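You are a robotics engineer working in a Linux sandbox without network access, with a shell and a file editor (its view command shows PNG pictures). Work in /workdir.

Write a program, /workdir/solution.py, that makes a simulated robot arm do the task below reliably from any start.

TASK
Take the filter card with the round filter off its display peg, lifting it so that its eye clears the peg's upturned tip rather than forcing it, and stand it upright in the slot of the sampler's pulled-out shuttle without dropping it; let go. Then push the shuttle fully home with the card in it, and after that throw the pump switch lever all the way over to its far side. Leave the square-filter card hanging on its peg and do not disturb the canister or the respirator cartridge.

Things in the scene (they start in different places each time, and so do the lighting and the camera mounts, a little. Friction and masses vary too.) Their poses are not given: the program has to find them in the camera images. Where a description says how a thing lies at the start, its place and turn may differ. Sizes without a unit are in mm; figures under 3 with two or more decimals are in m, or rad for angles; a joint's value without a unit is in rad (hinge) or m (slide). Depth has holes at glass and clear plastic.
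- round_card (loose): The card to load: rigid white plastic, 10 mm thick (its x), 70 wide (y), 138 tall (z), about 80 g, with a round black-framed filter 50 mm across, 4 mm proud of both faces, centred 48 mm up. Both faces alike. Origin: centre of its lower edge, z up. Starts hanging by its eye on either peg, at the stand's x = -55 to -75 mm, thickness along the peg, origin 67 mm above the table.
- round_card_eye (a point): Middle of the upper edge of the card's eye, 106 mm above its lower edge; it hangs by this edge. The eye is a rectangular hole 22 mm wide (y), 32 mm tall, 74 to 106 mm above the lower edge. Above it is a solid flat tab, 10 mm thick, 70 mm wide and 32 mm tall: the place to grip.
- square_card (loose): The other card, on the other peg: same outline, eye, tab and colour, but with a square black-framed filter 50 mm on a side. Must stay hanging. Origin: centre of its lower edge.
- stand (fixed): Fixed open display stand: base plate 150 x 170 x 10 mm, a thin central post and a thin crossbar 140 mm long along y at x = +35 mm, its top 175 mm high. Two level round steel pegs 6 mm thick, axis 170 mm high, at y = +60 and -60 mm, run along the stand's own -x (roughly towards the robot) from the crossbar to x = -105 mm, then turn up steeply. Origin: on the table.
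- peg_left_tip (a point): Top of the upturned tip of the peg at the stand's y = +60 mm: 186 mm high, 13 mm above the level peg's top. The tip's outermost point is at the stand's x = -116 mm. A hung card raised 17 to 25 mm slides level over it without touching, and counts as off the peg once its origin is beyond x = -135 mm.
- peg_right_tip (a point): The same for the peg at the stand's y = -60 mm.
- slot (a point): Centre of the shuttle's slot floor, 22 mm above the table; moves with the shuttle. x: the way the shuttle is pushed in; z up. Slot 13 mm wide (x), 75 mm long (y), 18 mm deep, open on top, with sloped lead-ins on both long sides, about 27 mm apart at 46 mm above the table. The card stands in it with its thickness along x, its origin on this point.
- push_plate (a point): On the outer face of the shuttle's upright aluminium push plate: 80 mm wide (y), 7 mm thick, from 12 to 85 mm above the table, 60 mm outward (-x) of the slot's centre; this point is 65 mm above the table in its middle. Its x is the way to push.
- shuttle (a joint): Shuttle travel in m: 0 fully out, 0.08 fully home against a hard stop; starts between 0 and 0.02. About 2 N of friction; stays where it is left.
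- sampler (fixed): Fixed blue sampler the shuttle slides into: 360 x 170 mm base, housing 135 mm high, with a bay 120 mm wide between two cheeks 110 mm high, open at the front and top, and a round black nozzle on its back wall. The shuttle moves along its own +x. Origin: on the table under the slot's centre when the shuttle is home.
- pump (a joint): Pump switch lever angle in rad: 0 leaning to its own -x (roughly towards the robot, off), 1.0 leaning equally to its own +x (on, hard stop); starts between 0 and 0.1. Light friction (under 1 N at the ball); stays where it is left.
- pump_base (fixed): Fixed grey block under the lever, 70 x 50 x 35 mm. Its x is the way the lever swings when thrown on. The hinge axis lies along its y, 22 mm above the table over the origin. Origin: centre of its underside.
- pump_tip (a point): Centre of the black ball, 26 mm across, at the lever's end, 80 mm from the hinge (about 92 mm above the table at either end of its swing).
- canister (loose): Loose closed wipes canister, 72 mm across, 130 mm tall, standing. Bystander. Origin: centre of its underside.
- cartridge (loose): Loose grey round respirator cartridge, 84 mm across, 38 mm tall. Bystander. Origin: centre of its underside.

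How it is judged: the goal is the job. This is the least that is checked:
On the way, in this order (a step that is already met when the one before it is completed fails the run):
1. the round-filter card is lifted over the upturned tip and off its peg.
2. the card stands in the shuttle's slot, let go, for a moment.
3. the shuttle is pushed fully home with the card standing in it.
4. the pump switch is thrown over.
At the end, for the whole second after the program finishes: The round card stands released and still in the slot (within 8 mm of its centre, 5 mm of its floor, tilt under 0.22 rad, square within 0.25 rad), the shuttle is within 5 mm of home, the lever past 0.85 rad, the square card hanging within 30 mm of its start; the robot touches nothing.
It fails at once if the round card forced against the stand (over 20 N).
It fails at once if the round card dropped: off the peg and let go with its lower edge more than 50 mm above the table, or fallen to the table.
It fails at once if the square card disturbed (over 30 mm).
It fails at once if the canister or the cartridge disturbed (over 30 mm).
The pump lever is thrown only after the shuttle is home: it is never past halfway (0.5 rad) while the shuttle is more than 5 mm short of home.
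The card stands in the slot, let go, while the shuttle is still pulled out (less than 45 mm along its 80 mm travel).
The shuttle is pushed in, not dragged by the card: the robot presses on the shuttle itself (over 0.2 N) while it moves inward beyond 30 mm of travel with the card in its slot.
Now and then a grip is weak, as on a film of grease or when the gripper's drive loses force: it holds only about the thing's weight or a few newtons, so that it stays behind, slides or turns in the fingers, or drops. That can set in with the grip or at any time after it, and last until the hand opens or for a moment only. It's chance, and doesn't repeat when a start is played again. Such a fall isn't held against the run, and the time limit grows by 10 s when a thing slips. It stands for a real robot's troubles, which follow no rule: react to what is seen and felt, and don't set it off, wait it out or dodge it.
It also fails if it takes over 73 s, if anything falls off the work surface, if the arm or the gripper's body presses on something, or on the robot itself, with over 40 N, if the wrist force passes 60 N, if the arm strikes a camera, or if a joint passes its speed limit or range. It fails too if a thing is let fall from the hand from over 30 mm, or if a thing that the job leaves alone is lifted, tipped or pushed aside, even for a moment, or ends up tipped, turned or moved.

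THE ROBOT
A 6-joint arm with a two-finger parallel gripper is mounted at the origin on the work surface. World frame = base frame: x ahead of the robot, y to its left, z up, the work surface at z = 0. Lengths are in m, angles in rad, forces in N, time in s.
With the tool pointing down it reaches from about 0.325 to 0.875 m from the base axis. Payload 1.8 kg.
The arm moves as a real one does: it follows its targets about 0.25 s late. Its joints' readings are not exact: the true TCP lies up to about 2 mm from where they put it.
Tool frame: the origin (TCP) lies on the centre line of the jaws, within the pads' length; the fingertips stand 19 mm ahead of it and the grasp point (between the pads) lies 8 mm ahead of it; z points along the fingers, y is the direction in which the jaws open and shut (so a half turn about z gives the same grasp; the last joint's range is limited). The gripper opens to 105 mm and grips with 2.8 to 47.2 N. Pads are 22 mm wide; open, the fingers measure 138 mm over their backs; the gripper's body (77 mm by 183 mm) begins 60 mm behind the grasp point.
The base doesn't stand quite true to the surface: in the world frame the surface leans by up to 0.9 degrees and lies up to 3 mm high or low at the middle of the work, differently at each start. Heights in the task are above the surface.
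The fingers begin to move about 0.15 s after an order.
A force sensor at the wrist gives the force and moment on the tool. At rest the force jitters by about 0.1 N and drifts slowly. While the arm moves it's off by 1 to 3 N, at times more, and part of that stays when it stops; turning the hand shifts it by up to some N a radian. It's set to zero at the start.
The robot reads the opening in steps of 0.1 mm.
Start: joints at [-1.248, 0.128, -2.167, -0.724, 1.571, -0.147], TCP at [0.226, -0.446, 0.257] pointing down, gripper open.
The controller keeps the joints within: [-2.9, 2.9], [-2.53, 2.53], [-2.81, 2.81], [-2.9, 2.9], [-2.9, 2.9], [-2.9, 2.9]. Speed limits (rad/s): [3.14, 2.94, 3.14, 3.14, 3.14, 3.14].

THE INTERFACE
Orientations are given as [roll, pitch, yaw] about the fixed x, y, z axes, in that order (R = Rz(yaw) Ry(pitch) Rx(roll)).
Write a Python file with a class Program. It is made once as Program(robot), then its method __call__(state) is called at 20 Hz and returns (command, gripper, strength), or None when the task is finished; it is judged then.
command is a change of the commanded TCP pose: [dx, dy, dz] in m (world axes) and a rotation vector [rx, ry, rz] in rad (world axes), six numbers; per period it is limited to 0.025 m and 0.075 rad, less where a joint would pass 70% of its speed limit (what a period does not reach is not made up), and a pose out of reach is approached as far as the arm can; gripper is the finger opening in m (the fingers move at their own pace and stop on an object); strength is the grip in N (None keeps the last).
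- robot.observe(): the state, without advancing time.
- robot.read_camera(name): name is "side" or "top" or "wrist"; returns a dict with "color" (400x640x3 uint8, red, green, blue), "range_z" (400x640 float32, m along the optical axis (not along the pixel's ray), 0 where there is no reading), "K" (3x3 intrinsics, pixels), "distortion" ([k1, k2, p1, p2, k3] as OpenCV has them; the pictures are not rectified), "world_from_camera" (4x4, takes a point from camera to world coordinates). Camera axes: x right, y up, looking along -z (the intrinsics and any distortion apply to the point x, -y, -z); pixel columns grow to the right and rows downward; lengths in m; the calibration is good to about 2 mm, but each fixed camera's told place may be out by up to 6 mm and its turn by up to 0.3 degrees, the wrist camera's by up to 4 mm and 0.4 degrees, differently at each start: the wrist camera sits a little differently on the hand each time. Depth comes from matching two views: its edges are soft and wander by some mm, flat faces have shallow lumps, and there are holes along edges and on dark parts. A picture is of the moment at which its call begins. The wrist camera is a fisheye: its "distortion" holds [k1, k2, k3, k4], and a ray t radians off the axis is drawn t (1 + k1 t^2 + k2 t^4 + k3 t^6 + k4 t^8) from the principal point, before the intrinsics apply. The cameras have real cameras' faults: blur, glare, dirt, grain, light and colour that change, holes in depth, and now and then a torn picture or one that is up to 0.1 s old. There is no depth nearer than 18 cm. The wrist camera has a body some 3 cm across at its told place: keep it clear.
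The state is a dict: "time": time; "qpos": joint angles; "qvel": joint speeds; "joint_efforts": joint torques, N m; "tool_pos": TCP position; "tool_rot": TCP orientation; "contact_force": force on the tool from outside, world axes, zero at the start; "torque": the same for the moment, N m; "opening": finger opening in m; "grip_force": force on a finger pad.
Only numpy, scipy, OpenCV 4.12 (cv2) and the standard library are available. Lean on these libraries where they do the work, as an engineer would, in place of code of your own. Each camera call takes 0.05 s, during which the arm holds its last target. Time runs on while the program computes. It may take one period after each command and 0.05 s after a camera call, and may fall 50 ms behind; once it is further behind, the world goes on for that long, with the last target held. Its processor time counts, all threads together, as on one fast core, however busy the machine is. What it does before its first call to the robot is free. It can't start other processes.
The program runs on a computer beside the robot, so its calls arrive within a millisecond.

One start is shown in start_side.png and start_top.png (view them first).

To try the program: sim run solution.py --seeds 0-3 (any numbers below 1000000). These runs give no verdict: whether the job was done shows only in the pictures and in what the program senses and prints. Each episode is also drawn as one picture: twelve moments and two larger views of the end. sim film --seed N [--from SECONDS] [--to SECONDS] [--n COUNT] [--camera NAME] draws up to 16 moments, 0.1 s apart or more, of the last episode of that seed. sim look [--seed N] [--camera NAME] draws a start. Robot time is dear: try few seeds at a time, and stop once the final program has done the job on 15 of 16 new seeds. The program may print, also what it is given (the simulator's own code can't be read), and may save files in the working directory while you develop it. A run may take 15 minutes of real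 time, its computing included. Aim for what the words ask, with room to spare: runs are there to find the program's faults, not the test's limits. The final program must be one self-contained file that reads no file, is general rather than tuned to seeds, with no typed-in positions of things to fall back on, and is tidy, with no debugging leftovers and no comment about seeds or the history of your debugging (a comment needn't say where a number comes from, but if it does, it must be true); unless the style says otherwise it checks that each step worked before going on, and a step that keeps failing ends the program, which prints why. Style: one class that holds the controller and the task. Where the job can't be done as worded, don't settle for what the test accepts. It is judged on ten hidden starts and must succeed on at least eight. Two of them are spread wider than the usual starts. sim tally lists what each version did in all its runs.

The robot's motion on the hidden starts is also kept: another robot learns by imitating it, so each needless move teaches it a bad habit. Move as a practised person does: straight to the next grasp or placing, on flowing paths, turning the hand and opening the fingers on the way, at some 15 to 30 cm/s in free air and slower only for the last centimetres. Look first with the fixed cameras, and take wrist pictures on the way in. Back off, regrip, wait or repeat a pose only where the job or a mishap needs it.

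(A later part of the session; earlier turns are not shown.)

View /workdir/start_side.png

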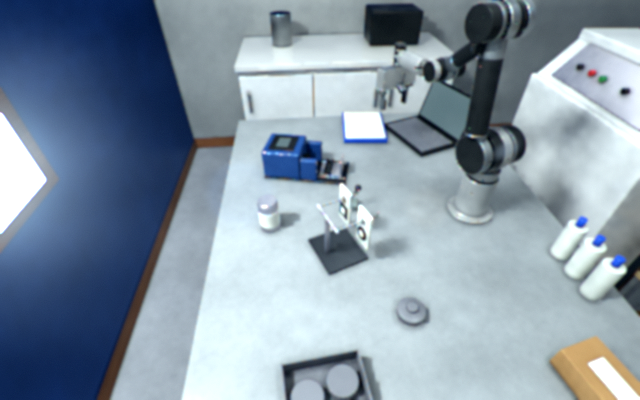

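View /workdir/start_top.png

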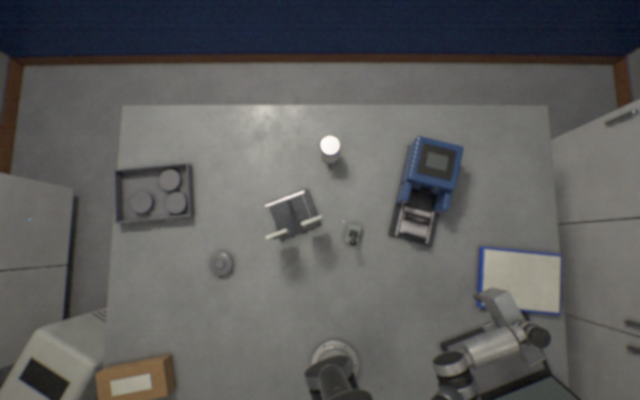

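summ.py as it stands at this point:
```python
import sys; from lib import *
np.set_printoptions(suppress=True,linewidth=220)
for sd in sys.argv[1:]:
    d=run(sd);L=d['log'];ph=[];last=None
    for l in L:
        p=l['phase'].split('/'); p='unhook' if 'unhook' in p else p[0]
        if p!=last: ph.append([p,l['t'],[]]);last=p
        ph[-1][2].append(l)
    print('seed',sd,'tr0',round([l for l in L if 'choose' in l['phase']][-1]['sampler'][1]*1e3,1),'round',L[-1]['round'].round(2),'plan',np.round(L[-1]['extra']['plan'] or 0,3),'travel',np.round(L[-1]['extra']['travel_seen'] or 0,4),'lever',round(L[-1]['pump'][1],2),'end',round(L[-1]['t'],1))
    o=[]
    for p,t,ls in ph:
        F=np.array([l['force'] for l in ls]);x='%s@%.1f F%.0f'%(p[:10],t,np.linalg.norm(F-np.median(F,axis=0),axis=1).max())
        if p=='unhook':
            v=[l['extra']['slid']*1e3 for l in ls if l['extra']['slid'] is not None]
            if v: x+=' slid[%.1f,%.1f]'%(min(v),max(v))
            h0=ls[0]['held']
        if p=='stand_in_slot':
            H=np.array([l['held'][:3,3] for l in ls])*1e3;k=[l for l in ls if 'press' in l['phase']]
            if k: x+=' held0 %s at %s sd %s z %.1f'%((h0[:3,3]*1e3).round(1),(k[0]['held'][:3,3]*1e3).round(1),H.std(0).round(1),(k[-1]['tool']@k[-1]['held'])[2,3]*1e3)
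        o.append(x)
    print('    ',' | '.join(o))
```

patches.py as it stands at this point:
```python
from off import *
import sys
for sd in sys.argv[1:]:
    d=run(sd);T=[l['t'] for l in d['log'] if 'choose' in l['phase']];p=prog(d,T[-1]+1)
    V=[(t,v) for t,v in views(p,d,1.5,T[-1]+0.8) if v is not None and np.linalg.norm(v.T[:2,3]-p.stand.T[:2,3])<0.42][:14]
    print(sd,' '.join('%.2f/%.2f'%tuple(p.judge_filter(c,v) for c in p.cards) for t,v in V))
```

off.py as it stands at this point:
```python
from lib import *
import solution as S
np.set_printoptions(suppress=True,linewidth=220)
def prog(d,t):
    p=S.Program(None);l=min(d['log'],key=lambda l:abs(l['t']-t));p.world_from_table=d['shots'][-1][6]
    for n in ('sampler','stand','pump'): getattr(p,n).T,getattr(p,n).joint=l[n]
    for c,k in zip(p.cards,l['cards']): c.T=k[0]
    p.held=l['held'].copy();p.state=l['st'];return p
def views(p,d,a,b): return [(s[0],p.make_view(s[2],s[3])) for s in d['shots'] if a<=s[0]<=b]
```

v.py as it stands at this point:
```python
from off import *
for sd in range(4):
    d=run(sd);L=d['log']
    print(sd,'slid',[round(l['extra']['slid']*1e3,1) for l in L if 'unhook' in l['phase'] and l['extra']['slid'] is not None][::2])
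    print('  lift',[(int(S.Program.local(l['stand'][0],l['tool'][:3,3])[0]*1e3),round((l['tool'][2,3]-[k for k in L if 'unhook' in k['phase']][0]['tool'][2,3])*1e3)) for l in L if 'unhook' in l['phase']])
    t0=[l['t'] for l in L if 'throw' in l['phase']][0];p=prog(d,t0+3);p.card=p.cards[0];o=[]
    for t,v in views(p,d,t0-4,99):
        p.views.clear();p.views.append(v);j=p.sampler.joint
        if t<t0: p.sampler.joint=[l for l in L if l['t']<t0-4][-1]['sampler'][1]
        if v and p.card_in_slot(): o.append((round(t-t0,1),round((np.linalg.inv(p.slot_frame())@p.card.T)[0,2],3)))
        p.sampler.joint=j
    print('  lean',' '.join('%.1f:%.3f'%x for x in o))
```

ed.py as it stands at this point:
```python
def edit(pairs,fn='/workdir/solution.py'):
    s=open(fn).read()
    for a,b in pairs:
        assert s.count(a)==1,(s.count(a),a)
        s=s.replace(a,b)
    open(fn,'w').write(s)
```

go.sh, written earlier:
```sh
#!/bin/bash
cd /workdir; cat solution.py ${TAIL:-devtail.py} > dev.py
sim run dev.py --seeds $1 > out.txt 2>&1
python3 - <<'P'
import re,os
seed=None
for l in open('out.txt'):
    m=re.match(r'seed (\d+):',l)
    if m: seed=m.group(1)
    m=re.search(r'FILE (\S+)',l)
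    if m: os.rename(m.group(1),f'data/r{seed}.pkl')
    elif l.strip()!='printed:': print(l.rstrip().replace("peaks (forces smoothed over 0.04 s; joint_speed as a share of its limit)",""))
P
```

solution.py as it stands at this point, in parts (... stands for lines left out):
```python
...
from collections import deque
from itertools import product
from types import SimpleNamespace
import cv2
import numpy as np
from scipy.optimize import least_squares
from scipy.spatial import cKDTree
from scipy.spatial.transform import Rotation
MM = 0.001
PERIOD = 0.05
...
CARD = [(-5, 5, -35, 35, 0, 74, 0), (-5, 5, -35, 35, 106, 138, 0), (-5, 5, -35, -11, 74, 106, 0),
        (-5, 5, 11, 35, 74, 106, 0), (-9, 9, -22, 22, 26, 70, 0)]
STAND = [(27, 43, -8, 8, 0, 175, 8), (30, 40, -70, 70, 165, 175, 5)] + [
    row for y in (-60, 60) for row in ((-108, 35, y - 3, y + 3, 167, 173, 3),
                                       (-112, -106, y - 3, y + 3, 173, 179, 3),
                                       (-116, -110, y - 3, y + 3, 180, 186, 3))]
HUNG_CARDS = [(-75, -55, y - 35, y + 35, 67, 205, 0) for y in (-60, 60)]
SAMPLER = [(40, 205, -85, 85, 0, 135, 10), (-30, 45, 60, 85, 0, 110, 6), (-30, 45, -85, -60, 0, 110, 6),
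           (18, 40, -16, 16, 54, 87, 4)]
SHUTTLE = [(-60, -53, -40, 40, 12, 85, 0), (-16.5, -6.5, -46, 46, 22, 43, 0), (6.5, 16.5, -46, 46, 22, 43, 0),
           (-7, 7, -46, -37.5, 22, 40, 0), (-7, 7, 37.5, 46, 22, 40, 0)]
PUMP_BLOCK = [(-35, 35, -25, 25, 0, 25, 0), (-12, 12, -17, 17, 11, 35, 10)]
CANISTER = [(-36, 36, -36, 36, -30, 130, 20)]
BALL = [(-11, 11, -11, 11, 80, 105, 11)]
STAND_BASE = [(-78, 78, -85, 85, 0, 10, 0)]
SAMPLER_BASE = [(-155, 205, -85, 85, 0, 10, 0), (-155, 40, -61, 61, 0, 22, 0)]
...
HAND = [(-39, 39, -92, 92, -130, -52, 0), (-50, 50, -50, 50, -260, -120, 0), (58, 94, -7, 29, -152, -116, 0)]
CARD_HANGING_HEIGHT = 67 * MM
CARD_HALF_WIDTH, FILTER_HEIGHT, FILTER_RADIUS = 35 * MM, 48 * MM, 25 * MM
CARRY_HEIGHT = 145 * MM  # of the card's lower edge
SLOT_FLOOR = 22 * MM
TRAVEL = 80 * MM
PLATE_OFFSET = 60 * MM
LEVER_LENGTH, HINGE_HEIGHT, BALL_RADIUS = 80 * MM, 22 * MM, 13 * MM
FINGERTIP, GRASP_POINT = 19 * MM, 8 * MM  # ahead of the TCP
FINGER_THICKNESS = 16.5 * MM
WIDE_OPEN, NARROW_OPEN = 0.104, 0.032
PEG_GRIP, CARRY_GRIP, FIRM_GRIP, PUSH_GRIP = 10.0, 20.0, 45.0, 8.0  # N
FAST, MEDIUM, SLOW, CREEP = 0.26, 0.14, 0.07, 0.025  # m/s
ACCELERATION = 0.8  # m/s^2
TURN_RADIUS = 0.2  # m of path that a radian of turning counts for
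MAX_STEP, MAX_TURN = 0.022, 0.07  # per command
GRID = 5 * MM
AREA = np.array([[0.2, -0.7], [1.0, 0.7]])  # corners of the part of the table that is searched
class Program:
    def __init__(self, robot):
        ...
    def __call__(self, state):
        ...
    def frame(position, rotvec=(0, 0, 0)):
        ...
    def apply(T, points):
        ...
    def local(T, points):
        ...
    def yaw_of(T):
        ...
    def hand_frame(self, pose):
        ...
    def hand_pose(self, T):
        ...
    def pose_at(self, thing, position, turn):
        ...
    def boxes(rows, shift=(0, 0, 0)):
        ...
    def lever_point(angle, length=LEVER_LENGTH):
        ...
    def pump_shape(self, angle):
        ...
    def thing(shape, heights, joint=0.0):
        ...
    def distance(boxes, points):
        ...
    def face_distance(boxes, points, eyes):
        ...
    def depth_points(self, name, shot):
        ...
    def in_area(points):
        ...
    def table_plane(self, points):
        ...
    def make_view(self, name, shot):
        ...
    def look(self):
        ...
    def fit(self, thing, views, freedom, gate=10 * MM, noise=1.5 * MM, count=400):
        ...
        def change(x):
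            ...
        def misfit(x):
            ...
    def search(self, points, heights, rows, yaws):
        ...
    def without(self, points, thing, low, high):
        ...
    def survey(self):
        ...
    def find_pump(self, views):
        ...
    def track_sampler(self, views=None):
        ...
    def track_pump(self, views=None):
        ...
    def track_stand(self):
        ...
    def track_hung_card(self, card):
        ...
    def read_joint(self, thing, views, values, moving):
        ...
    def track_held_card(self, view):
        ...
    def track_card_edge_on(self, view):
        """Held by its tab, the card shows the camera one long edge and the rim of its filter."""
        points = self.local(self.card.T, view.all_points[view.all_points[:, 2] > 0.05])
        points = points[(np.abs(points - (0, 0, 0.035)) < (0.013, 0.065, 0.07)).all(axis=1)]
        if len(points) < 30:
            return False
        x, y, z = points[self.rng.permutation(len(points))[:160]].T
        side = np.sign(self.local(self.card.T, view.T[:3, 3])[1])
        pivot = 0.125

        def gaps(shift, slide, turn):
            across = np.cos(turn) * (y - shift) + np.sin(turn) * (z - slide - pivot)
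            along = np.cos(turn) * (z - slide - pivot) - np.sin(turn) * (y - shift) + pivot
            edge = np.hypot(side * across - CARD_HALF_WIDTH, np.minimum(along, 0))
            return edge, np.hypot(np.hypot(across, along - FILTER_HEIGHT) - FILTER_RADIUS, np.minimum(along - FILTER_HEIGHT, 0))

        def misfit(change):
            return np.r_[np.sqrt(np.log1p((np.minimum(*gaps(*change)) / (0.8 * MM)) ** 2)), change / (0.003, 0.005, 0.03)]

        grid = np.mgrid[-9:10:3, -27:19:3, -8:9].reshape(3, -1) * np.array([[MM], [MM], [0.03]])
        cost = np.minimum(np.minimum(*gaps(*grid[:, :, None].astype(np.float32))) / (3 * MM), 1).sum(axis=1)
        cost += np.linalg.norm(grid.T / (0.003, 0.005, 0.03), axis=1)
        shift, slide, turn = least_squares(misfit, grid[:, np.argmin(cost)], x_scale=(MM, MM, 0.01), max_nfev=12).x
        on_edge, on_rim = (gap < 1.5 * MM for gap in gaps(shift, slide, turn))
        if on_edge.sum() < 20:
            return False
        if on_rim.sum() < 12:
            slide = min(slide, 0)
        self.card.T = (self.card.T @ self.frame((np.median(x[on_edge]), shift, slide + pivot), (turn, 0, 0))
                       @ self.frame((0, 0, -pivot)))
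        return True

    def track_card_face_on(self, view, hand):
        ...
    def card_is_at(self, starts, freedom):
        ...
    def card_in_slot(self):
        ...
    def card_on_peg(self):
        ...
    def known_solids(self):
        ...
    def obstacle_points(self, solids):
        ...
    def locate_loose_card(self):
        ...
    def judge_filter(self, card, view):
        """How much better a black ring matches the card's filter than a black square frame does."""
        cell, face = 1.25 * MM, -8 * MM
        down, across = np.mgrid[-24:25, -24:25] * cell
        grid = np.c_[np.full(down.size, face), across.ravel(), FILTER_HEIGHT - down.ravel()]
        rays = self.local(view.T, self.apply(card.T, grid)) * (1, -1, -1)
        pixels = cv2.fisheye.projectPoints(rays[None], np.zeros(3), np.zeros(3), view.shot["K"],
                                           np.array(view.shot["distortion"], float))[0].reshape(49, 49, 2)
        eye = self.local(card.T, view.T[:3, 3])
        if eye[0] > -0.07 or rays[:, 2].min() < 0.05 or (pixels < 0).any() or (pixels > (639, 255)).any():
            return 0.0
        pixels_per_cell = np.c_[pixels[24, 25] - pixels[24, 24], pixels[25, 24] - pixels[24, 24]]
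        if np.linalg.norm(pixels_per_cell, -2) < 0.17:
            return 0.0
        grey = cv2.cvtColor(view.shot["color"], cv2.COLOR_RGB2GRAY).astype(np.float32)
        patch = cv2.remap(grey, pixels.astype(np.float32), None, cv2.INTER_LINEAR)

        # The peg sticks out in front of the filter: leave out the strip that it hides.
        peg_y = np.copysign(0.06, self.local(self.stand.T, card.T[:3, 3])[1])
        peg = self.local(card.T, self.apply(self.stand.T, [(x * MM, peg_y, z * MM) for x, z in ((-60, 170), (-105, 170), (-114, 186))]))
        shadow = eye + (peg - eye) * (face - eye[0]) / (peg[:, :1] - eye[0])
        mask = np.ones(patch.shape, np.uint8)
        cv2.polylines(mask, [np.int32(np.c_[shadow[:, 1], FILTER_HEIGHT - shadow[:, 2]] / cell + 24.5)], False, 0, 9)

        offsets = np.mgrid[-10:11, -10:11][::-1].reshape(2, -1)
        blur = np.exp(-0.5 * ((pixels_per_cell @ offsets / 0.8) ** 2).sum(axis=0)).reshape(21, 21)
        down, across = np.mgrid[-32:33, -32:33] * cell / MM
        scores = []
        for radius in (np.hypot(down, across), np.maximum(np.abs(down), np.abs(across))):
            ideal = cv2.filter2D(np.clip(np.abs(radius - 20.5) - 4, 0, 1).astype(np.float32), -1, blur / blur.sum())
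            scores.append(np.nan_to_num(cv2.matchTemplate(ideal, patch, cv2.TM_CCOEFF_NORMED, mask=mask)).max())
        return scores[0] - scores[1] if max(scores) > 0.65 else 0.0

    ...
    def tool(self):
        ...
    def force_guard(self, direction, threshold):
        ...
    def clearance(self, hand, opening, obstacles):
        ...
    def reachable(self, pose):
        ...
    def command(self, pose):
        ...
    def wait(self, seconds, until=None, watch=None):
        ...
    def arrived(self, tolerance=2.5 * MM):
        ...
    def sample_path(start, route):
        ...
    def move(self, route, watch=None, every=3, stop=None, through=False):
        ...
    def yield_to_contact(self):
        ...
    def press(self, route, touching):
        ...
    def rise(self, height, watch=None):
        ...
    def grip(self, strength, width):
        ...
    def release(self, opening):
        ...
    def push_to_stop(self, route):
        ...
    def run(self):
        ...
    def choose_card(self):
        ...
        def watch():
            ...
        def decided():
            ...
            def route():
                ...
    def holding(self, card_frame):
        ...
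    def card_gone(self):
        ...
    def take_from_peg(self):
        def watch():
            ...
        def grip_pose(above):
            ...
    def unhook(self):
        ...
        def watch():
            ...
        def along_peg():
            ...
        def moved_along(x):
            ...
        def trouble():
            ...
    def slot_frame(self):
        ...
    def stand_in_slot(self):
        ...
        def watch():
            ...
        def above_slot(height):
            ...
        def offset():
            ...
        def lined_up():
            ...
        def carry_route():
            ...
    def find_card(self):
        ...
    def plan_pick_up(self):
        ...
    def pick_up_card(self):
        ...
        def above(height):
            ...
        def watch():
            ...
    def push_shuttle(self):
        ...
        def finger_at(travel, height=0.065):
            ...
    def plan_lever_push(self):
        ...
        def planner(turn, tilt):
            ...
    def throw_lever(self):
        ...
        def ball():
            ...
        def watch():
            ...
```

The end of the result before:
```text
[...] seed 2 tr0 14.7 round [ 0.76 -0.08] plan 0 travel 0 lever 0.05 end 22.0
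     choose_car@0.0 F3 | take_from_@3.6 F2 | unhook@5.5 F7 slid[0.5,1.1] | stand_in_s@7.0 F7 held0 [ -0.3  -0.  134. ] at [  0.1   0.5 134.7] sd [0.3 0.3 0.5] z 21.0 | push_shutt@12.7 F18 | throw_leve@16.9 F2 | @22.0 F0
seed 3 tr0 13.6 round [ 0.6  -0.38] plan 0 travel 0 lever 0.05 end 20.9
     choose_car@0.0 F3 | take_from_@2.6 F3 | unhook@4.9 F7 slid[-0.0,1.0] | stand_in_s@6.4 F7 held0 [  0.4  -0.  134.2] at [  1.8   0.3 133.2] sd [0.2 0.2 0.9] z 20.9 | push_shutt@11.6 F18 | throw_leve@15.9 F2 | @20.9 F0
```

```bash
cd /workdir; ./go.sh 4-11 | grep -v drawn; python3 summ.py 4 5 6 7 8 9 10 11; python3 patches.py 4 5 6 7 8 9 10 11
```

```text
seed 4: ran (22.47 s, 0.12 s of it while the program computed)
  : {'wrist_N': 22.82, 'joint_speed': 0.22}
seed 5: ran (23.33 s, 0.18 s of it while the program computed)
  : {'wrist_N': 22.13, 'joint_speed': 0.3}
seed 6: ran (23.76 s, 0.16 s of it while the program computed)
  : {'wrist_N': 22.04, 'joint_speed': 0.35}
seed 7: ran (23.3 s, 0.15 s of it while the program computed)
  : {'wrist_N': 21.2, 'joint_speed': 0.3}
seed 8: ran (24.24 s, 0.14 s of it while the program computed)
  : {'wrist_N': 21.46, 'joint_speed': 0.24}
seed 9: ran (22.84 s, 0.19 s of it while the program computed)
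  : {'wrist_N': 21.95, 'joint_speed': 0.26}
seed 10: ran (22.55 s, 0.25 s of it while the program computed)
  : {'wrist_N': 22.83, 'joint_speed': 0.25}
seed 11: ran (25.17 s, 0.17 s of it while the program computed)
  : {'wrist_N': 21.5, 'joint_speed': 0.31}
8 run
seed 4 tr0 18.3 round [ 0.56 -0.16] plan [0.    0.    0.039] travel 0.08 lever 1.0 end 21.0
     choose_car@0.0 F3 | take_from_@2.6 F2 | unhook@4.9 F7 slid[0.1,0.7] | stand_in_s@6.5 F8 held0 [  0.  -0. 134.] at [ -0.2  -0.5 134.8] sd [0.1 0.2 0.1] z 21.4 | push_shutt@11.8 F21 | throw_leve@16.0 F23 | @21.0 F0
seed 5 tr0 9.9 round [-0.63  0.2 ] plan [0.    0.    0.034] travel 0.0801 lever 1.0 end 21.8
     choose_car@0.0 F3 | take_from_@3.5 F3 | unhook@5.8 F8 slid[0.1,0.8] | stand_in_s@7.1 F8 held0 [ -0.1  -0.  134. ] at [ -0.    1.  135.2] sd [0.1 0.2 0.1] z 21.0 | push_shutt@13.0 F20 | throw_leve@17.3 F20 | @21.8 F0
seed 6 tr0 4.6 round [-0.29  0.58] plan [0.    0.    0.027] travel 0.0805 lever 1.01 end 22.3
     choose_car@0.0 F4 | take_from_@3.1 F4 | unhook@5.7 F8 slid[0.8,1.3] | stand_in_s@7.4 F7 held0 [ -0.   -0.  133.9] at [  0.6   2.2 134.5] sd [0.3 0.1 0.5] z 20.8 | push_shutt@13.3 F18 | throw_leve@17.5 F23 | @22.3 F0
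seed 7 tr0 16.2 round [0.71 0.  ] plan [0.   0.   0.04] travel 0.08 lever 1.0 end 21.8
     choose_car@0.0 F3 | take_from_@2.9 F2 | unhook@5.0 F4 slid[-1.1,0.4] | stand_in_s@6.5 F2 held0 [  0.2  -0.  134. ] at [ -0.5  -1.5 132.4] sd [0.3 0.2 0.6] z 19.9 | push_shutt@12.1 F18 | throw_leve@16.4 F21 | @21.8 F0
seed 8 tr0 11.6 round [-0.32  0.48] plan [0.   0.   0.04] travel 0.0802 lever 1.0 end 22.7
     choose_car@0.0 F4 | take_from_@3.0 F4 | unhook@5.7 F7 slid[0.1,0.6] | stand_in_s@7.3 F8 held0 [  0.1  -0.  134. ] at [  1.   -1.2 134.3] sd [0.1 0.1 0.3] z 21.2 | push_shutt@13.3 F19 | throw_leve@17.7 F21 | @22.7 F0
seed 9 tr0 14.4 round [-0.39  0.39] plan [0.    0.25  0.039] travel 0.0803 lever 1.0 end 21.3
     choose_car@0.0 F3 | take_from_@2.3 F4 | unhook@5.2 F8 slid[-12.0,0.6] | stand_in_s@6.7 F8 held0 [  0.3  -0.  133.9] at [  2.    1.3 135.4] sd [0.1 0.2 0.3] z 21.5 | push_shutt@12.3 F19 | throw_leve@16.4 F20 | @21.3 F0
seed 10 tr0 14.6 round [ 0.71 -0.24] plan [0.    0.    0.034] travel 0.0801 lever 1.0 end 21.1
     choose_car@0.0 F3 | take_from_@3.1 F2 | unhook@5.2 F9 slid[-0.2,0.3] | stand_in_s@6.8 F10 held0 [  0.1  -0.  134.3] at [ -0.5  -1.8 134.7] sd [0.2 0.2 0.2] z 22.0 | push_shutt@11.7 F19 | throw_leve@16.1 F22 | @21.1 F0
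seed 11 tr0 9.4 round [-0.54  0.46] plan [0.   0.   0.04] travel 0.0801 lever 1.0 end 23.7
     choose_car@0.0 F3 | take_from_@3.9 F2 | unhook@6.0 F7 slid[-0.6,0.4] | stand_in_s@7.4 F10 held0 [ -0.3  -0.  134.2] at [ -0.7  -0.3 135.1] sd [0.2 0.5 0.3] z 21.6 | push_shutt@13.8 F19 | throw_leve@18.2 F21 | @23.7 F0
4 0.16/0.00 0.14/0.00 0.15/0.00 0.18/-0.17 0.21/-0.15 0.27/0.00
5 0.00/0.00 0.00/0.00 0.00/0.22 0.00/0.19 0.00/0.16 0.00/0.16 0.00/0.16 0.00/0.15
6 -0.08/0.06 -0.11/0.20 -0.09/0.18 -0.11/0.19 -0.13/0.19 -0.08/0.20
7 0.17/0.00 0.13/0.00 0.11/0.00 0.14/0.00 0.11/0.00 0.20/-0.11 0.22/-0.20 0.00/0.00
8 -0.09/0.18 -0.08/0.18 -0.05/0.18 -0.13/0.16 0.00/0.16 0.00/0.12
9 -0.07/0.14 -0.08/0.14 -0.00/0.11 0.00/0.15 0.00/0.09
10 0.00/0.00 0.00/0.00 0.00/0.00 0.07/0.00 0.08/0.00 0.21/-0.11 0.26/-0.15 0.22/-0.15 0.13/-0.13 0.00/-0.11
11 0.00/0.00 0.00/0.00 0.00/0.00 0.00/0.00 0.00/0.00 0.00/0.00 -0.09/0.00 -0.09/0.00 -0.09/0.23 -0.09/0.23 -0.12/0.18 -0.07/0.00 0.00/0.00
```

```bash
cd /workdir; sim tally | tail -8; cat > check.py <<'E'
from off import *
import sys
ims=[]
for sd in sys.argv[1:]:
    d=run(sd);t0=[l['t'] for l in d['log'] if 'throw' in l['phase']]
    if not t0: print(sd,'no lever phase'); continue
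    s=[s for s in d['shots'] if s[0]>t0[0]][1];a=cv2.resize(s[3]['color'][160:265,325:430],(240,240),interpolation=cv2.INTER_CUBIC)
    e=d['end'][0];b=e['side']['color'][110:330,230:450].astype(float);b=cv2.resize(((b/max(np.percentile(b,95),1)).clip(0,1)**0.6*255).astype(np.uint8),(240,240))
    c=cv2.resize(e['wrist']['color'][130:250,265:385],(160,240))
    im=np.hstack([a,b,c]);cv2.putText(im,sd,(2,16),0,0.6,(255,0,0),2);ims.append(im)
while len(ims)%3: ims.append(ims[0]*0)
save('a.png',np.vstack([np.hstack(ims[i:i+3]) for i in range(0,len(ims),3)]))
E
python3 check.py 4 5 6 7 8 9 10 11
cat > v.py <<'E'
from off import *
d=run(9);L=[l for l in d['log'] if 'unhook' in l['phase']]
print([(round(l['t'],2),round(l['extra']['slid']*1e3,1)) for l in L if l['extra']['slid'] is not None][::2])
ims=[]
for sd in (9,7):
  d=run(sd);L=[l for l in d['log'] if 'unhook' in l['phase']];p=prog(d,L[0]['t']);V=views(p,d,L[0]['t'],L[-1]['t'])[:6];r=[]
  X=np.array([[0,.96217,.27245,.0755],[1,0,0,.0108],[0,.27245,-.96217,-.1341],[0,0,0,1]])
  for t,v in V:
    q=p.local(v.told@np.linalg.inv(X)@p.held,v.all_points);q=q[abs(q[:,0])<0.013];r.append(plot([q[q[:,0]>0.004],q[q[:,0]<=0.004]],(1,2),((-45,50),(-20,110)),3))
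  ims.append(np.hstack(r))
save('b.png',stack(ims))
E
python3 v.py| sed 's/np.float64//g'
```

View /workdir/pics/a.png

View /workdir/pics/b.png

```text
version 4, dev.py: 1 runs, on seeds 0; peak wrist force 61 N, highest fall 0 mm, largest shift of a thing to be left alone 0 mm
version 5, dev.py: 1 runs, on seeds 0; peak wrist force 5 N, highest fall 0 mm, largest shift of a thing to be left alone 0 mm
version 6, dev.py: 1 runs, on seeds 0; peak wrist force 42 N, highest fall 0 mm, largest shift of a thing to be left alone 0 mm
version 7, dev.py: 1 runs, on seeds 0; peak wrist force 20 N, highest fall 0 mm, largest shift of a thing to be left alone 0 mm
version 8, dev.py: 4 runs, on seeds 0-3; peak wrist force 23 N, highest fall 0 mm, largest shift of a thing to be left alone 0 mm
version 9, dev.py: 2 runs, on seeds 2-3; peak wrist force 22 N, highest fall 0 mm, largest shift of a thing to be left alone 0 mm
version 10, dev.py: 8 runs, on seeds 4-11; peak wrist force 23 N, highest fall 0 mm, largest shift of a thing to be left alone 0 mm
The program as it stands hasn't run.
[(5.34, (0.0)), (5.49, (0.0)), (5.59, (0.0)), (5.69, (0.0)), (5.79, (-0.6)), (5.94, (-12.0)), (6.09, (0.6)), (6.24, (0.2)), (6.39, (0.6)), (6.54, (0.4))]
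```

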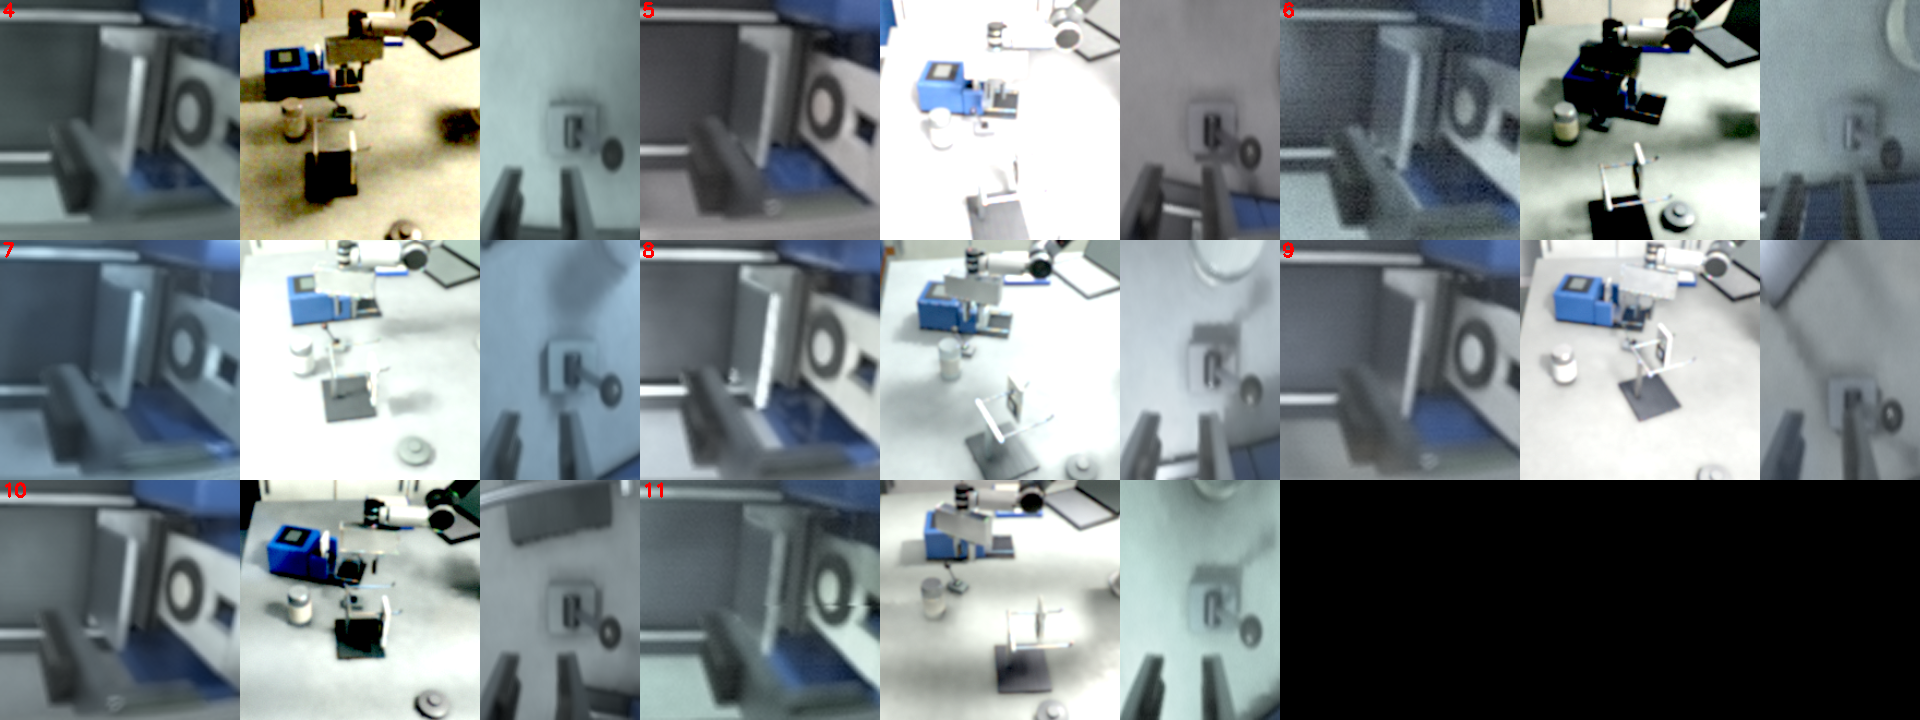

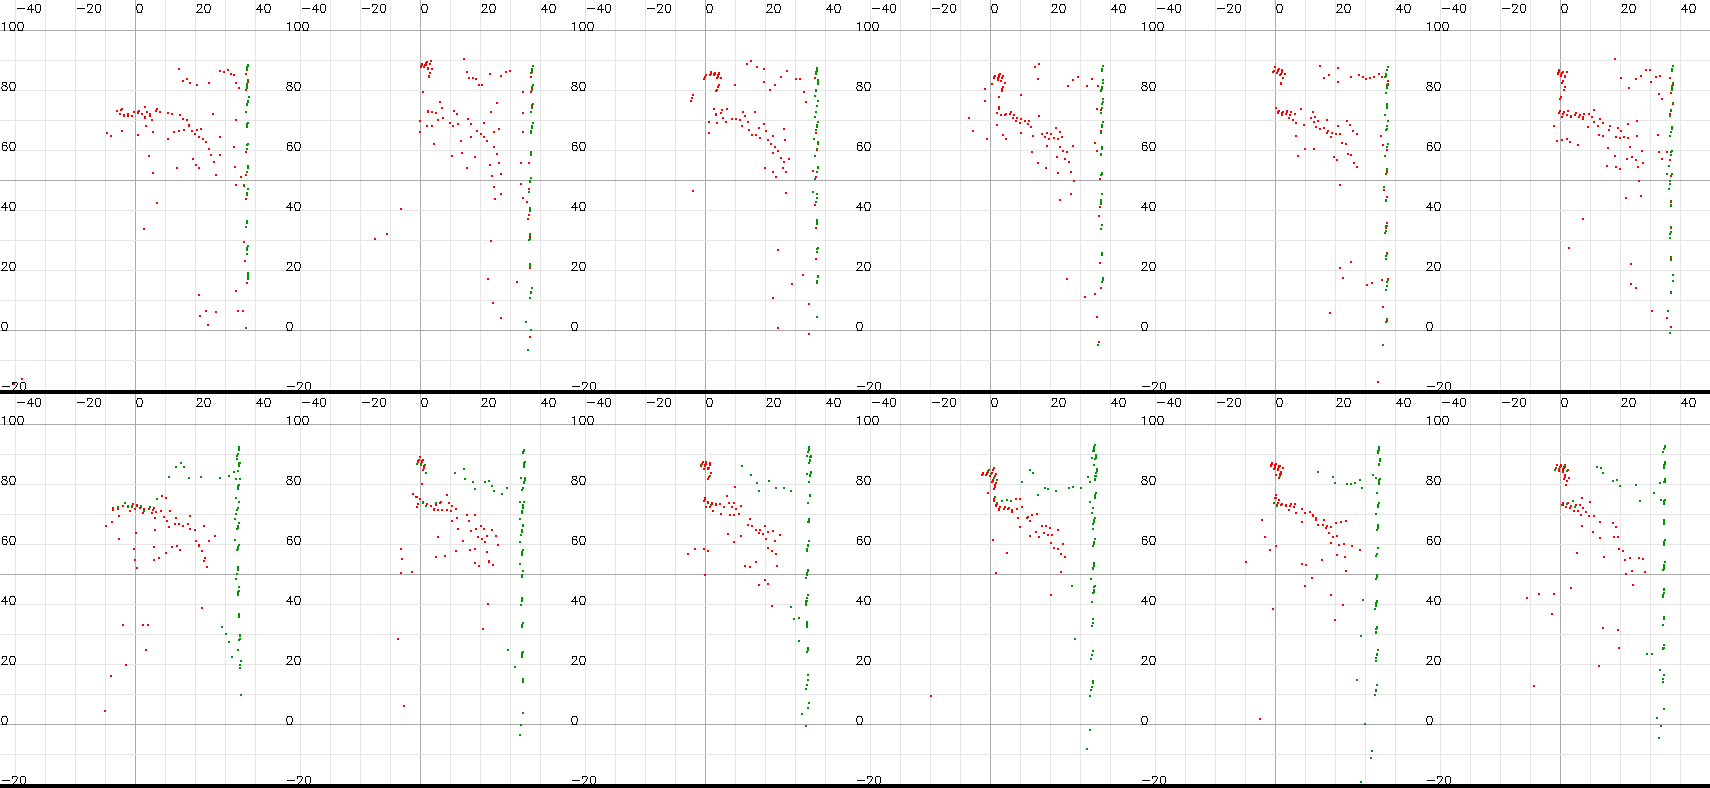

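```bash
cd /workdir; python3 - <<'E'
from ed import edit
edit([("""        if len(points) < 30:
            return False
        x, y, z""","""        points = points[self.distance(self.stand.shape(0), self.local(self.stand.T, self.apply(self.card.T, points))) > 4 * MM]
        if len(points) < 30:
            return False
        x, y, z""")])
E
cat > v.py <<'E'
from off import *
import time
X=np.array([[0,.96217,.27245,.0755],[1,0,0,.0108],[0,.27245,-.96217,-.1341],[0,0,0,1]])
rng=np.random.default_rng(0);E=[];src=open('solution.py').read()
for sd in range(2,12):
    d=run(sd);L=[l for l in d['log'] if 'unhook' in l['phase'] or l['phase']=='stand_in_slot/move'];p=prog(d,L[-5]['t']);H=p.held.copy();p.card=p.cards[0];p.held_by_tab=True;p.hand_from_camera_inverse=np.linalg.inv(X);e=[]
    for t,v in views(p,d,L[0]['t'],L[-1]['t']):
        for k in range(3):
            p.held=H@p.frame((0,rng.uniform(-.004,.004),0.125+rng.uniform(-.008,.02)),(rng.uniform(-.12,.12),0,0))@p.frame((0,0,-0.125)) if k else H.copy()
            ok=p.track_held_card(v);e.append(np.r_[ok,k,(p.held[:3,3]-H[:3,3])*1e3,p.held[2,1]-H[2,1]])
    e=np.array(e);o=e[:,0]>0
    print(sd,len(e),'seen',o.mean().round(2),'still max',abs(e[o&(e[:,1]==0),2:]).max(0).round(2),'perturbed p90',np.percentile(abs(e[o&(e[:,1]>0),2:]),90,axis=0).round(2),'bad',(abs(e[o,2:5]).max(1)>3).sum())
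E
python3 v.py
cat > v2.py <<'E'
from off import *
import types
src=open('solution.py').read().replace("return scores[0] - scores[1] if max(scores) > 0.65 else 0.0","return scores")
D=[]
for sd in range(0,12):
    d=run(sd);T=[l['t'] for l in d['log'] if 'choose' in l['phase']];p=prog(d,T[-1]+0.6);k=int(np.argmax(d['log'][-1]['round']))
    D+=[(p,k,v) for t,v in views(p,d,1.5,T[-1]+0.6) if v is not None and np.linalg.norm(v.T[:2,3]-p.stand.T[:2,3])<0.42]
for mid,hw,sg,face in [(20.5,4,0.8,8),(20,5,0.8,8),(19,5.5,0.8,8),(20.5,4,1.1,8),(20,5,1.1,8),(20,5,1.4,8),(21,5,1.1,8),(19,5.5,1.1,8),(22,4,1.1,8)]:
    m=types.ModuleType('m');exec(src.replace("radius - 20.5) - 4,",f"radius - {mid}) - {hw},").replace("offsets / 0.8",f"offsets / {sg}"),m.__dict__)
    R=[[],[]]
    for p,k,v in D:
        for j,i in enumerate((k,1-k)):
            s=m.Program.judge_filter(p,p.cards[i],v)
            if s!=0.0: R[j].append(s)
    r,q=map(np.array,R);f=lambda x:np.percentile(x,[0,10,50,100]).round(2)
    print(mid,hw,sg,len(r),len(q),'round',f(r[:,0]),f(r[:,0]-r[:,1]),'square',f(q[:,1]),f(q[:,1]-q[:,0]))
E
python3 v2.py
```

```text
2 78 seen 1.0 still max [1.14 1.08 1.3  0.02] perturbed p90 [0.74 0.93 0.96 0.01] bad 0
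3 69 seen 1.0 still max [0.69 1.87 2.34 0.01] perturbed p90 [0.58 0.38 2.16 0.01] bad 0
4 72 seen 1.0 still max [0.79 1.04 0.51 0.01] perturbed p90 [0.67 0.8  0.5  0.01] bad 0
5 75 seen 1.0 still max [0.72 0.85 0.88 0.01] perturbed p90 [0.52 0.7  0.64 0.01] bad 0
6 81 seen 1.0 still max [0.91 0.77 1.15 0.02] perturbed p90 [0.8  0.65 1.01 0.01] bad 0
7 72 seen 1.0 still max [1.04 1.06 1.98 0.02] perturbed p90 [0.84 0.86 1.48 0.01] bad 0
8 84 seen 1.0 still max [0.58 0.98 0.96 0.01] perturbed p90 [0.6  0.63 0.81 0.01] bad 0
9 75 seen 1.0 still max [0.88 0.82 1.37 0.01] perturbed p90 [0.65 0.8  1.02 0.01] bad 0
10 66 seen 1.0 still max [0.89 0.68 0.75 0.01] perturbed p90 [0.65 0.63 0.49 0.01] bad 0
11 84 seen 1.0 still max [0.81 1.51 1.09 0.01] perturbed p90 [0.61 1.21 0.82 0.01] bad 0
20.5 4 0.8 63 59 round [0.56 0.68 0.76 0.87] [0.07 0.11 0.18 0.32] square [0.22 0.59 0.72 0.84] [-0.21  0.07  0.13  0.25]
20 5 0.8 63 59 round [0.57 0.69 0.79 0.9 ] [0.06 0.09 0.15 0.27] square [0.29 0.61 0.74 0.87] [-0.19  0.09  0.15  0.27]
19 5.5 0.8 63 59 round [0.58 0.69 0.79 0.89] [0.02 0.04 0.08 0.17] square [0.39 0.58 0.71 0.89] [-0.16  0.13  0.19  0.29]
20.5 4 1.1 63 59 round [0.57 0.7  0.8  0.9 ] [0.06 0.11 0.17 0.32] square [0.25 0.63 0.74 0.87] [-0.22  0.06  0.13  0.28]
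20 5 1.1 63 59 round [0.58 0.71 0.81 0.91] [0.05 0.09 0.14 0.26] square [0.32 0.63 0.75 0.89] [-0.2   0.09  0.15  0.29]
20 5 1.4 63 59 round [0.58 0.71 0.82 0.91] [0.05 0.07 0.13 0.24] square [0.34 0.64 0.76 0.91] [-0.2   0.09  0.15  0.3 ]
21 5 1.1 63 59 round [0.59 0.7  0.79 0.9 ] [0.05 0.12 0.2  0.39] square [0.19 0.63 0.75 0.88] [-0.25  0.01  0.11  0.28]
19 5.5 1.1 63 59 round [0.59 0.71 0.8  0.9 ] [0.01 0.03 0.07 0.17] square [0.42 0.59 0.72 0.9 ] [-0.16  0.13  0.19  0.3 ]
22 4 1.1 63 59 round [0.57 0.65 0.74 0.84] [0.04 0.11 0.21 0.49] square [0.06 0.57 0.71 0.84] [-0.28 -0.06  0.05  0.24]
```

```bash
cd /workdir; python3 - <<'E'
from ed import edit
edit([("radius - 20.5) - 4,","radius - 20) - 5,"),("offsets / 0.8","offsets / 1.1")])
E
cat devtail.py > injtail.py; cat >> injtail.py <<'E'
Dev = Program
class Program(Dev):
    def __init__(s, robot):
        super().__init__(robot); s.t0=None
        for i,l in enumerate(open('/workdir/inject.txt').read().split(';')):
            try: os.mkdir('/workdir/claim/%d'%i)
            except OSError: continue
            l=l.split(); s.inj=(l[0],)+tuple(map(float,l[1:])); print('INJECT',s.inj); break
    def __call__(s, st):
        c=super().__call__(st)
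        ph,delay,dur,op=s.inj
        if s.t0 is None and ph in s.phase: s.t0=st['time']
        if c is not None and s.t0 is not None and delay<=st['time']-s.t0<delay+dur: c=(c[0],max(op,c[1]),c[2])
        return c
E
cat > inj.sh <<'E'
cd /workdir; rm -rf claim; mkdir claim; echo "$2" > inject.txt; TAIL=injtail.py ./go.sh $1 | grep -v "drawn"
E
chmod +x inj.sh; ./inj.sh 20-23 "unhook 0 0.75 0.012;unhook 0 3 0.012;stand_in_slot 0.9 0.6 0.013;stand_in_slot 1.5 0.6 0.013"; python3 summ.py 20 21 22 23
```

```text
seed 20: ran (12.61 s, 0.21 s of it while the program computed)
  : {'wrist_N': 6.1, 'joint_speed': 0.21}
    INJECT ('stand_in_slot', 1.5, 0.6, 0.013)
    Stopped at 11.0 s: the fallen card lies where the hand cannot get at it
seed 21: ran (26.05 s, 0.15 s of it while the program computed)
  : {'wrist_N': 22.02, 'joint_speed': 0.37}
    INJECT ('unhook', 0.0, 0.75, 0.012)
seed 22: ran (33.32 s, 0.28 s of it while the program computed)
  : {'wrist_N': 21.25, 'joint_speed': 0.56}
    INJECT ('stand_in_slot', 0.9, 0.6, 0.013)
seed 23: ran (25.32 s, 0.17 s of it while the program computed)
  : {'wrist_N': 21.77, 'joint_speed': 0.38}
    INJECT ('unhook', 0.0, 3.0, 0.012)
4 run
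seed 20 tr0 0.8 round [-0.34  0.39] plan 0 travel 0 lever 0.05 end 11.0
     choose_car@0.0 F4 | take_from_@3.0 F3 | unhook@5.6 F8 slid[-0.1,0.6] | stand_in_s@7.1 F2 | find_card@9.6 F2 | @11.0 F0
seed 21 tr0 4.2 round [-0.85  0.14] plan [0.   0.   0.04] travel 0.08 lever 1.0 end 24.6
     choose_car@0.0 F3 | take_from_@2.9 F3 | unhook@5.2 F5 slid[0.4,22.3] | take_from_@7.2 F1 | unhook@8.1 F4 slid[-0.3,22.1] | stand_in_s@9.6 F11 held0 [  0.2  -0.  133.2] at [  0.2  -0.1 135.1] sd [0.1 0.4 0.5] z 21.5 | push_shutt@15.2 F18 | throw_leve@19.6 F22 | @24.6 F0
seed 22 tr0 2.2 round [-0.41  0.53] plan [0.   0.   0.04] travel 0.0802 lever 1.0 end 31.8
     choose_car@0.0 F2 | take_from_@2.7 F2 | unhook@5.3 F7 slid[-0.5,0.5] | stand_in_s@6.8 F2 | find_card@8.6 F2 | pick_up_ca@10.1 F2 | stand_in_s@15.5 F3 held0 [  0.2  -0.  133.9] at [-84.5  -0.3  96.6] sd [0.3 0.1 0.2] z 20.2 | push_shutt@20.6 F19 | throw_leve@26.8 F21 | @31.8 F0
seed 23 tr0 14.2 round [ 0.47 -0.4 ] plan [0.    0.    0.034] travel 0.0804 lever 1.01 end 23.8
     choose_car@0.0 F4 | take_from_@3.5 F1 | unhook@5.5 F4 slid[0.9,21.6] | take_from_@7.0 F1 | unhook@8.7 F5 slid[0.6,19.9] | stand_in_s@10.1 F8 held0 [  0.4  -0.  132.7] at [  0.2  -0.3 133.9] sd [0.1 0.2 0.2] z 20.8 | push_shutt@14.8 F19 | throw_leve@19.2 F21 | @23.8 F0
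```

```bash
cd /workdir; sim film --seed 22 --from 8 --to 27 --n 16 --camera side; ls -t pics | head -12; sim tally | tail -2
```

```text
picture: /workdir/pics/part_1_22.png
part_1_22.png
film_43_23.png
film_43_22.png
film_43_21.png
film_43_20.png
b.png
a.png
film_39_11.png
film_39_10.png
film_39_9.png
film_39_8.png
film_39_7.png
version 11, dev.py: 4 runs, on seeds 20-23; peak wrist force 22 N, highest fall 120 mm, largest shift of a thing to be left alone 0 mm
The program as it stands hasn't run.
```

View /workdir/pics/part_1_22.png

View /workdir/pics/film_43_20.png

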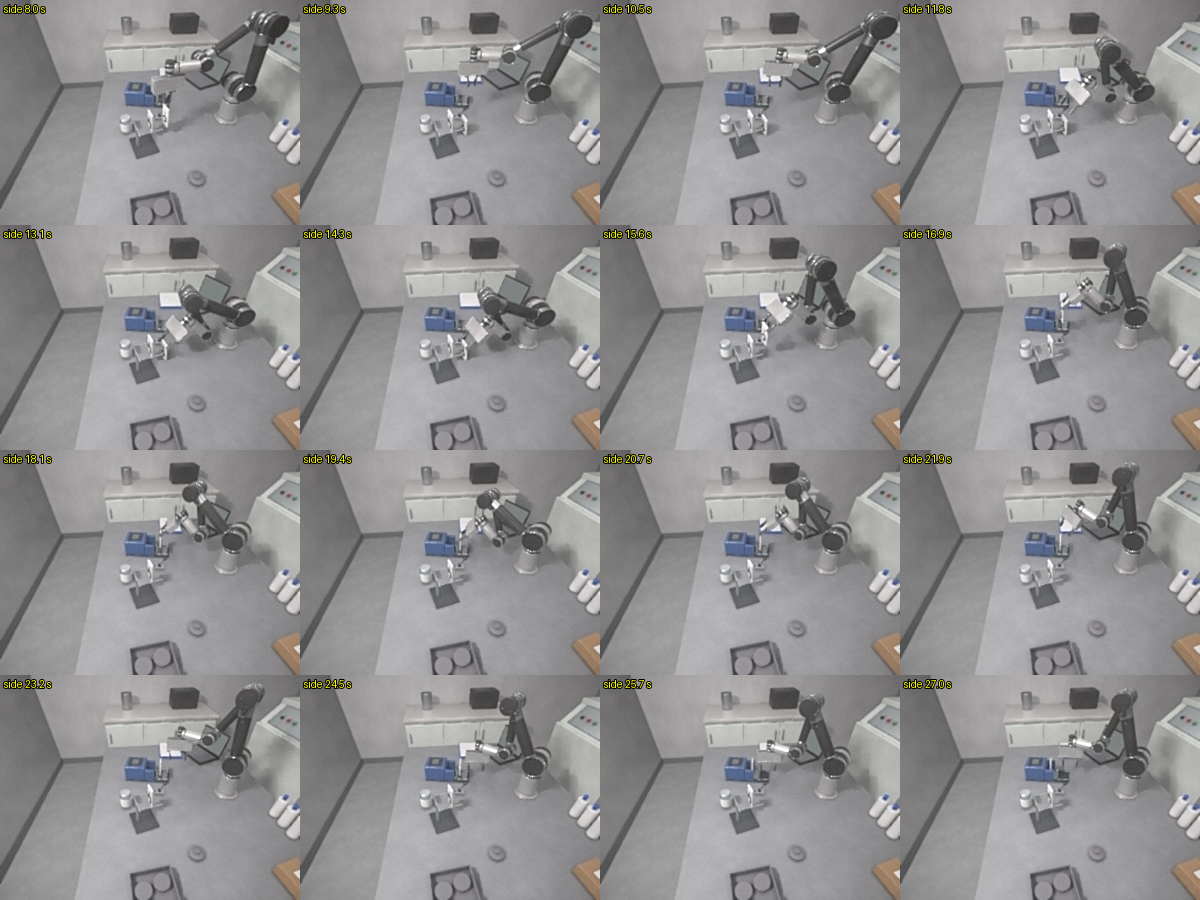

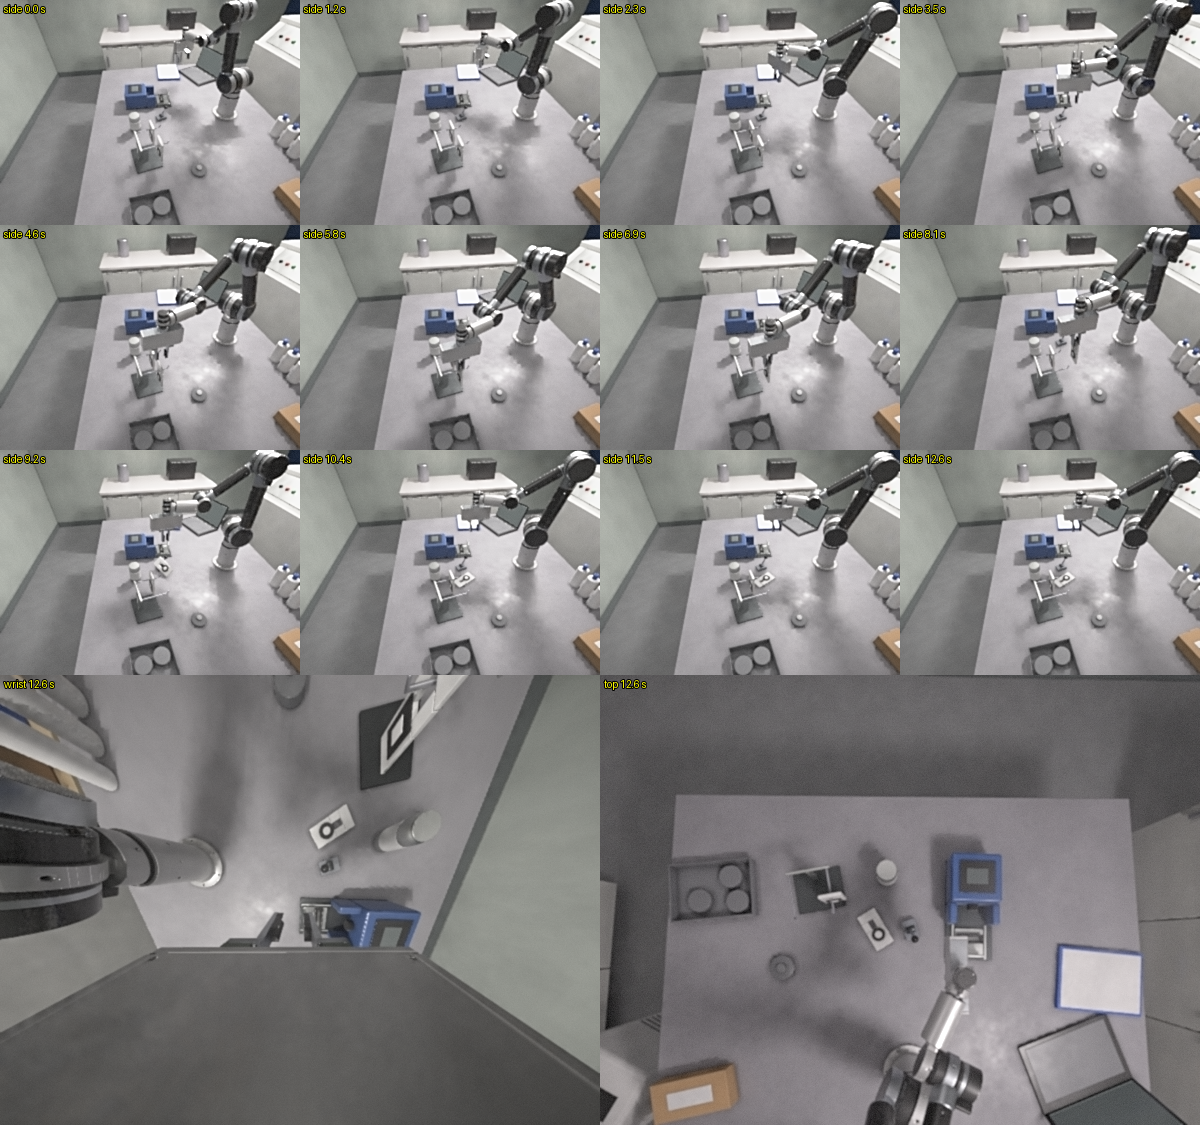

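```bash
cd /workdir; cat > v.py <<'E'
from off import *
from scipy.optimize import least_squares
L=run(22)['log'][::3];Q=np.array([l['st']['qpos'] for l in L]);P=np.array([l['st']['tool_pos'] for l in L]);R=Ro.from_euler('xyz',[l['st']['tool_rot'] for l in L]).as_matrix()
print(Q.min(0).round(2),Q.max(0).round(2))
# everything in the arm's plane frame
c,s=np.cos(Q[:,0]),np.sin(Q[:,0]);loc=lambda v:np.c_[c*v[:,0]+s*v[:,1],-s*v[:,0]+c*v[:,1],v[:,2]]
p,z=loc(P),loc(R[:,:,2]);a1=Q[:,1];a2=a1-Q[:,2];a3=a2+Q[:,3]
print('tool z check',np.c_[z,np.cos(a3)*np.sin(Q[:,4]),np.cos(Q[:,4]),-np.sin(a3)*np.sin(Q[:,4])][::25].round(3))
u=lambda a:np.c_[np.sin(a),0*a,np.cos(a)];v=lambda a:np.c_[np.cos(a),0*a,-np.sin(a)]
B=[u(a1),v(a1),u(a2),v(a2),u(a3),v(a3),z]+[np.tile(e,(len(Q),1)) for e in np.eye(3)]
A=np.stack([b.ravel() for b in B],1);x=np.linalg.lstsq(A,p.ravel(),rcond=None)[0];print(x.round(4),abs(A@x-p.ravel()).max())
d=run(20);p=prog(d,11);p.fixed_views=[v for t,v in views(p,d,0,0)][:2];p.views.extend(v for t,v in views(p,d,10.7,12));p.card=p.cards[1];p.other_card=p.cards[0];print(p.card.T.round(3));
ob=p.obstacle_points(p.known_solids()+[(p.pump.T,p.pump.shape(0.05))])
save('a.png',plot([ob[np.argsort(ob[:,2])],p.apply(p.card.T,np.mgrid[0:1,-35:36:2,0:139:2].reshape(3,-1).T*1e-3)],(0,1),((300,850),(-350,400)),1.3,(0,0.2)))
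E
python3 v.py
```

View /workdir/pics/a.png

```text
[-1.25 -0.17 -2.66 -2.84  1.56 -2.16] [ 0.3   1.22 -1.82 -0.62  1.96 -0.15]
tool z check [[-0.002 -0.    -1.    -0.002  0.    -1.   ]
 [-0.008  0.002 -1.    -0.008 -0.002 -1.   ]
 [-0.008 -0.002 -1.    -0.008  0.002 -1.   ]
 [ 0.659  0.191 -0.728  0.659 -0.191 -0.728]
 [ 0.579  0.377 -0.723  0.579 -0.377 -0.723]
 [-0.005 -0.002 -1.    -0.005  0.002 -1.   ]
 [-0.009 -0.006 -1.    -0.009  0.006 -1.   ]
 [-0.009 -0.004 -1.    -0.009  0.004 -1.   ]]
[ 0.3937 -0.      0.3212  0.      0.2038 -0.      0.1972  0.      0.0731  0.277 ] 1.5543122344752192e-15
[[ 0.     0.532  0.847  0.426]
 [ 0.001 -0.847  0.532  0.08 ]
 [ 1.     0.001 -0.001  0.009]
 [ 0.     0.     0.     1.   ]]
```

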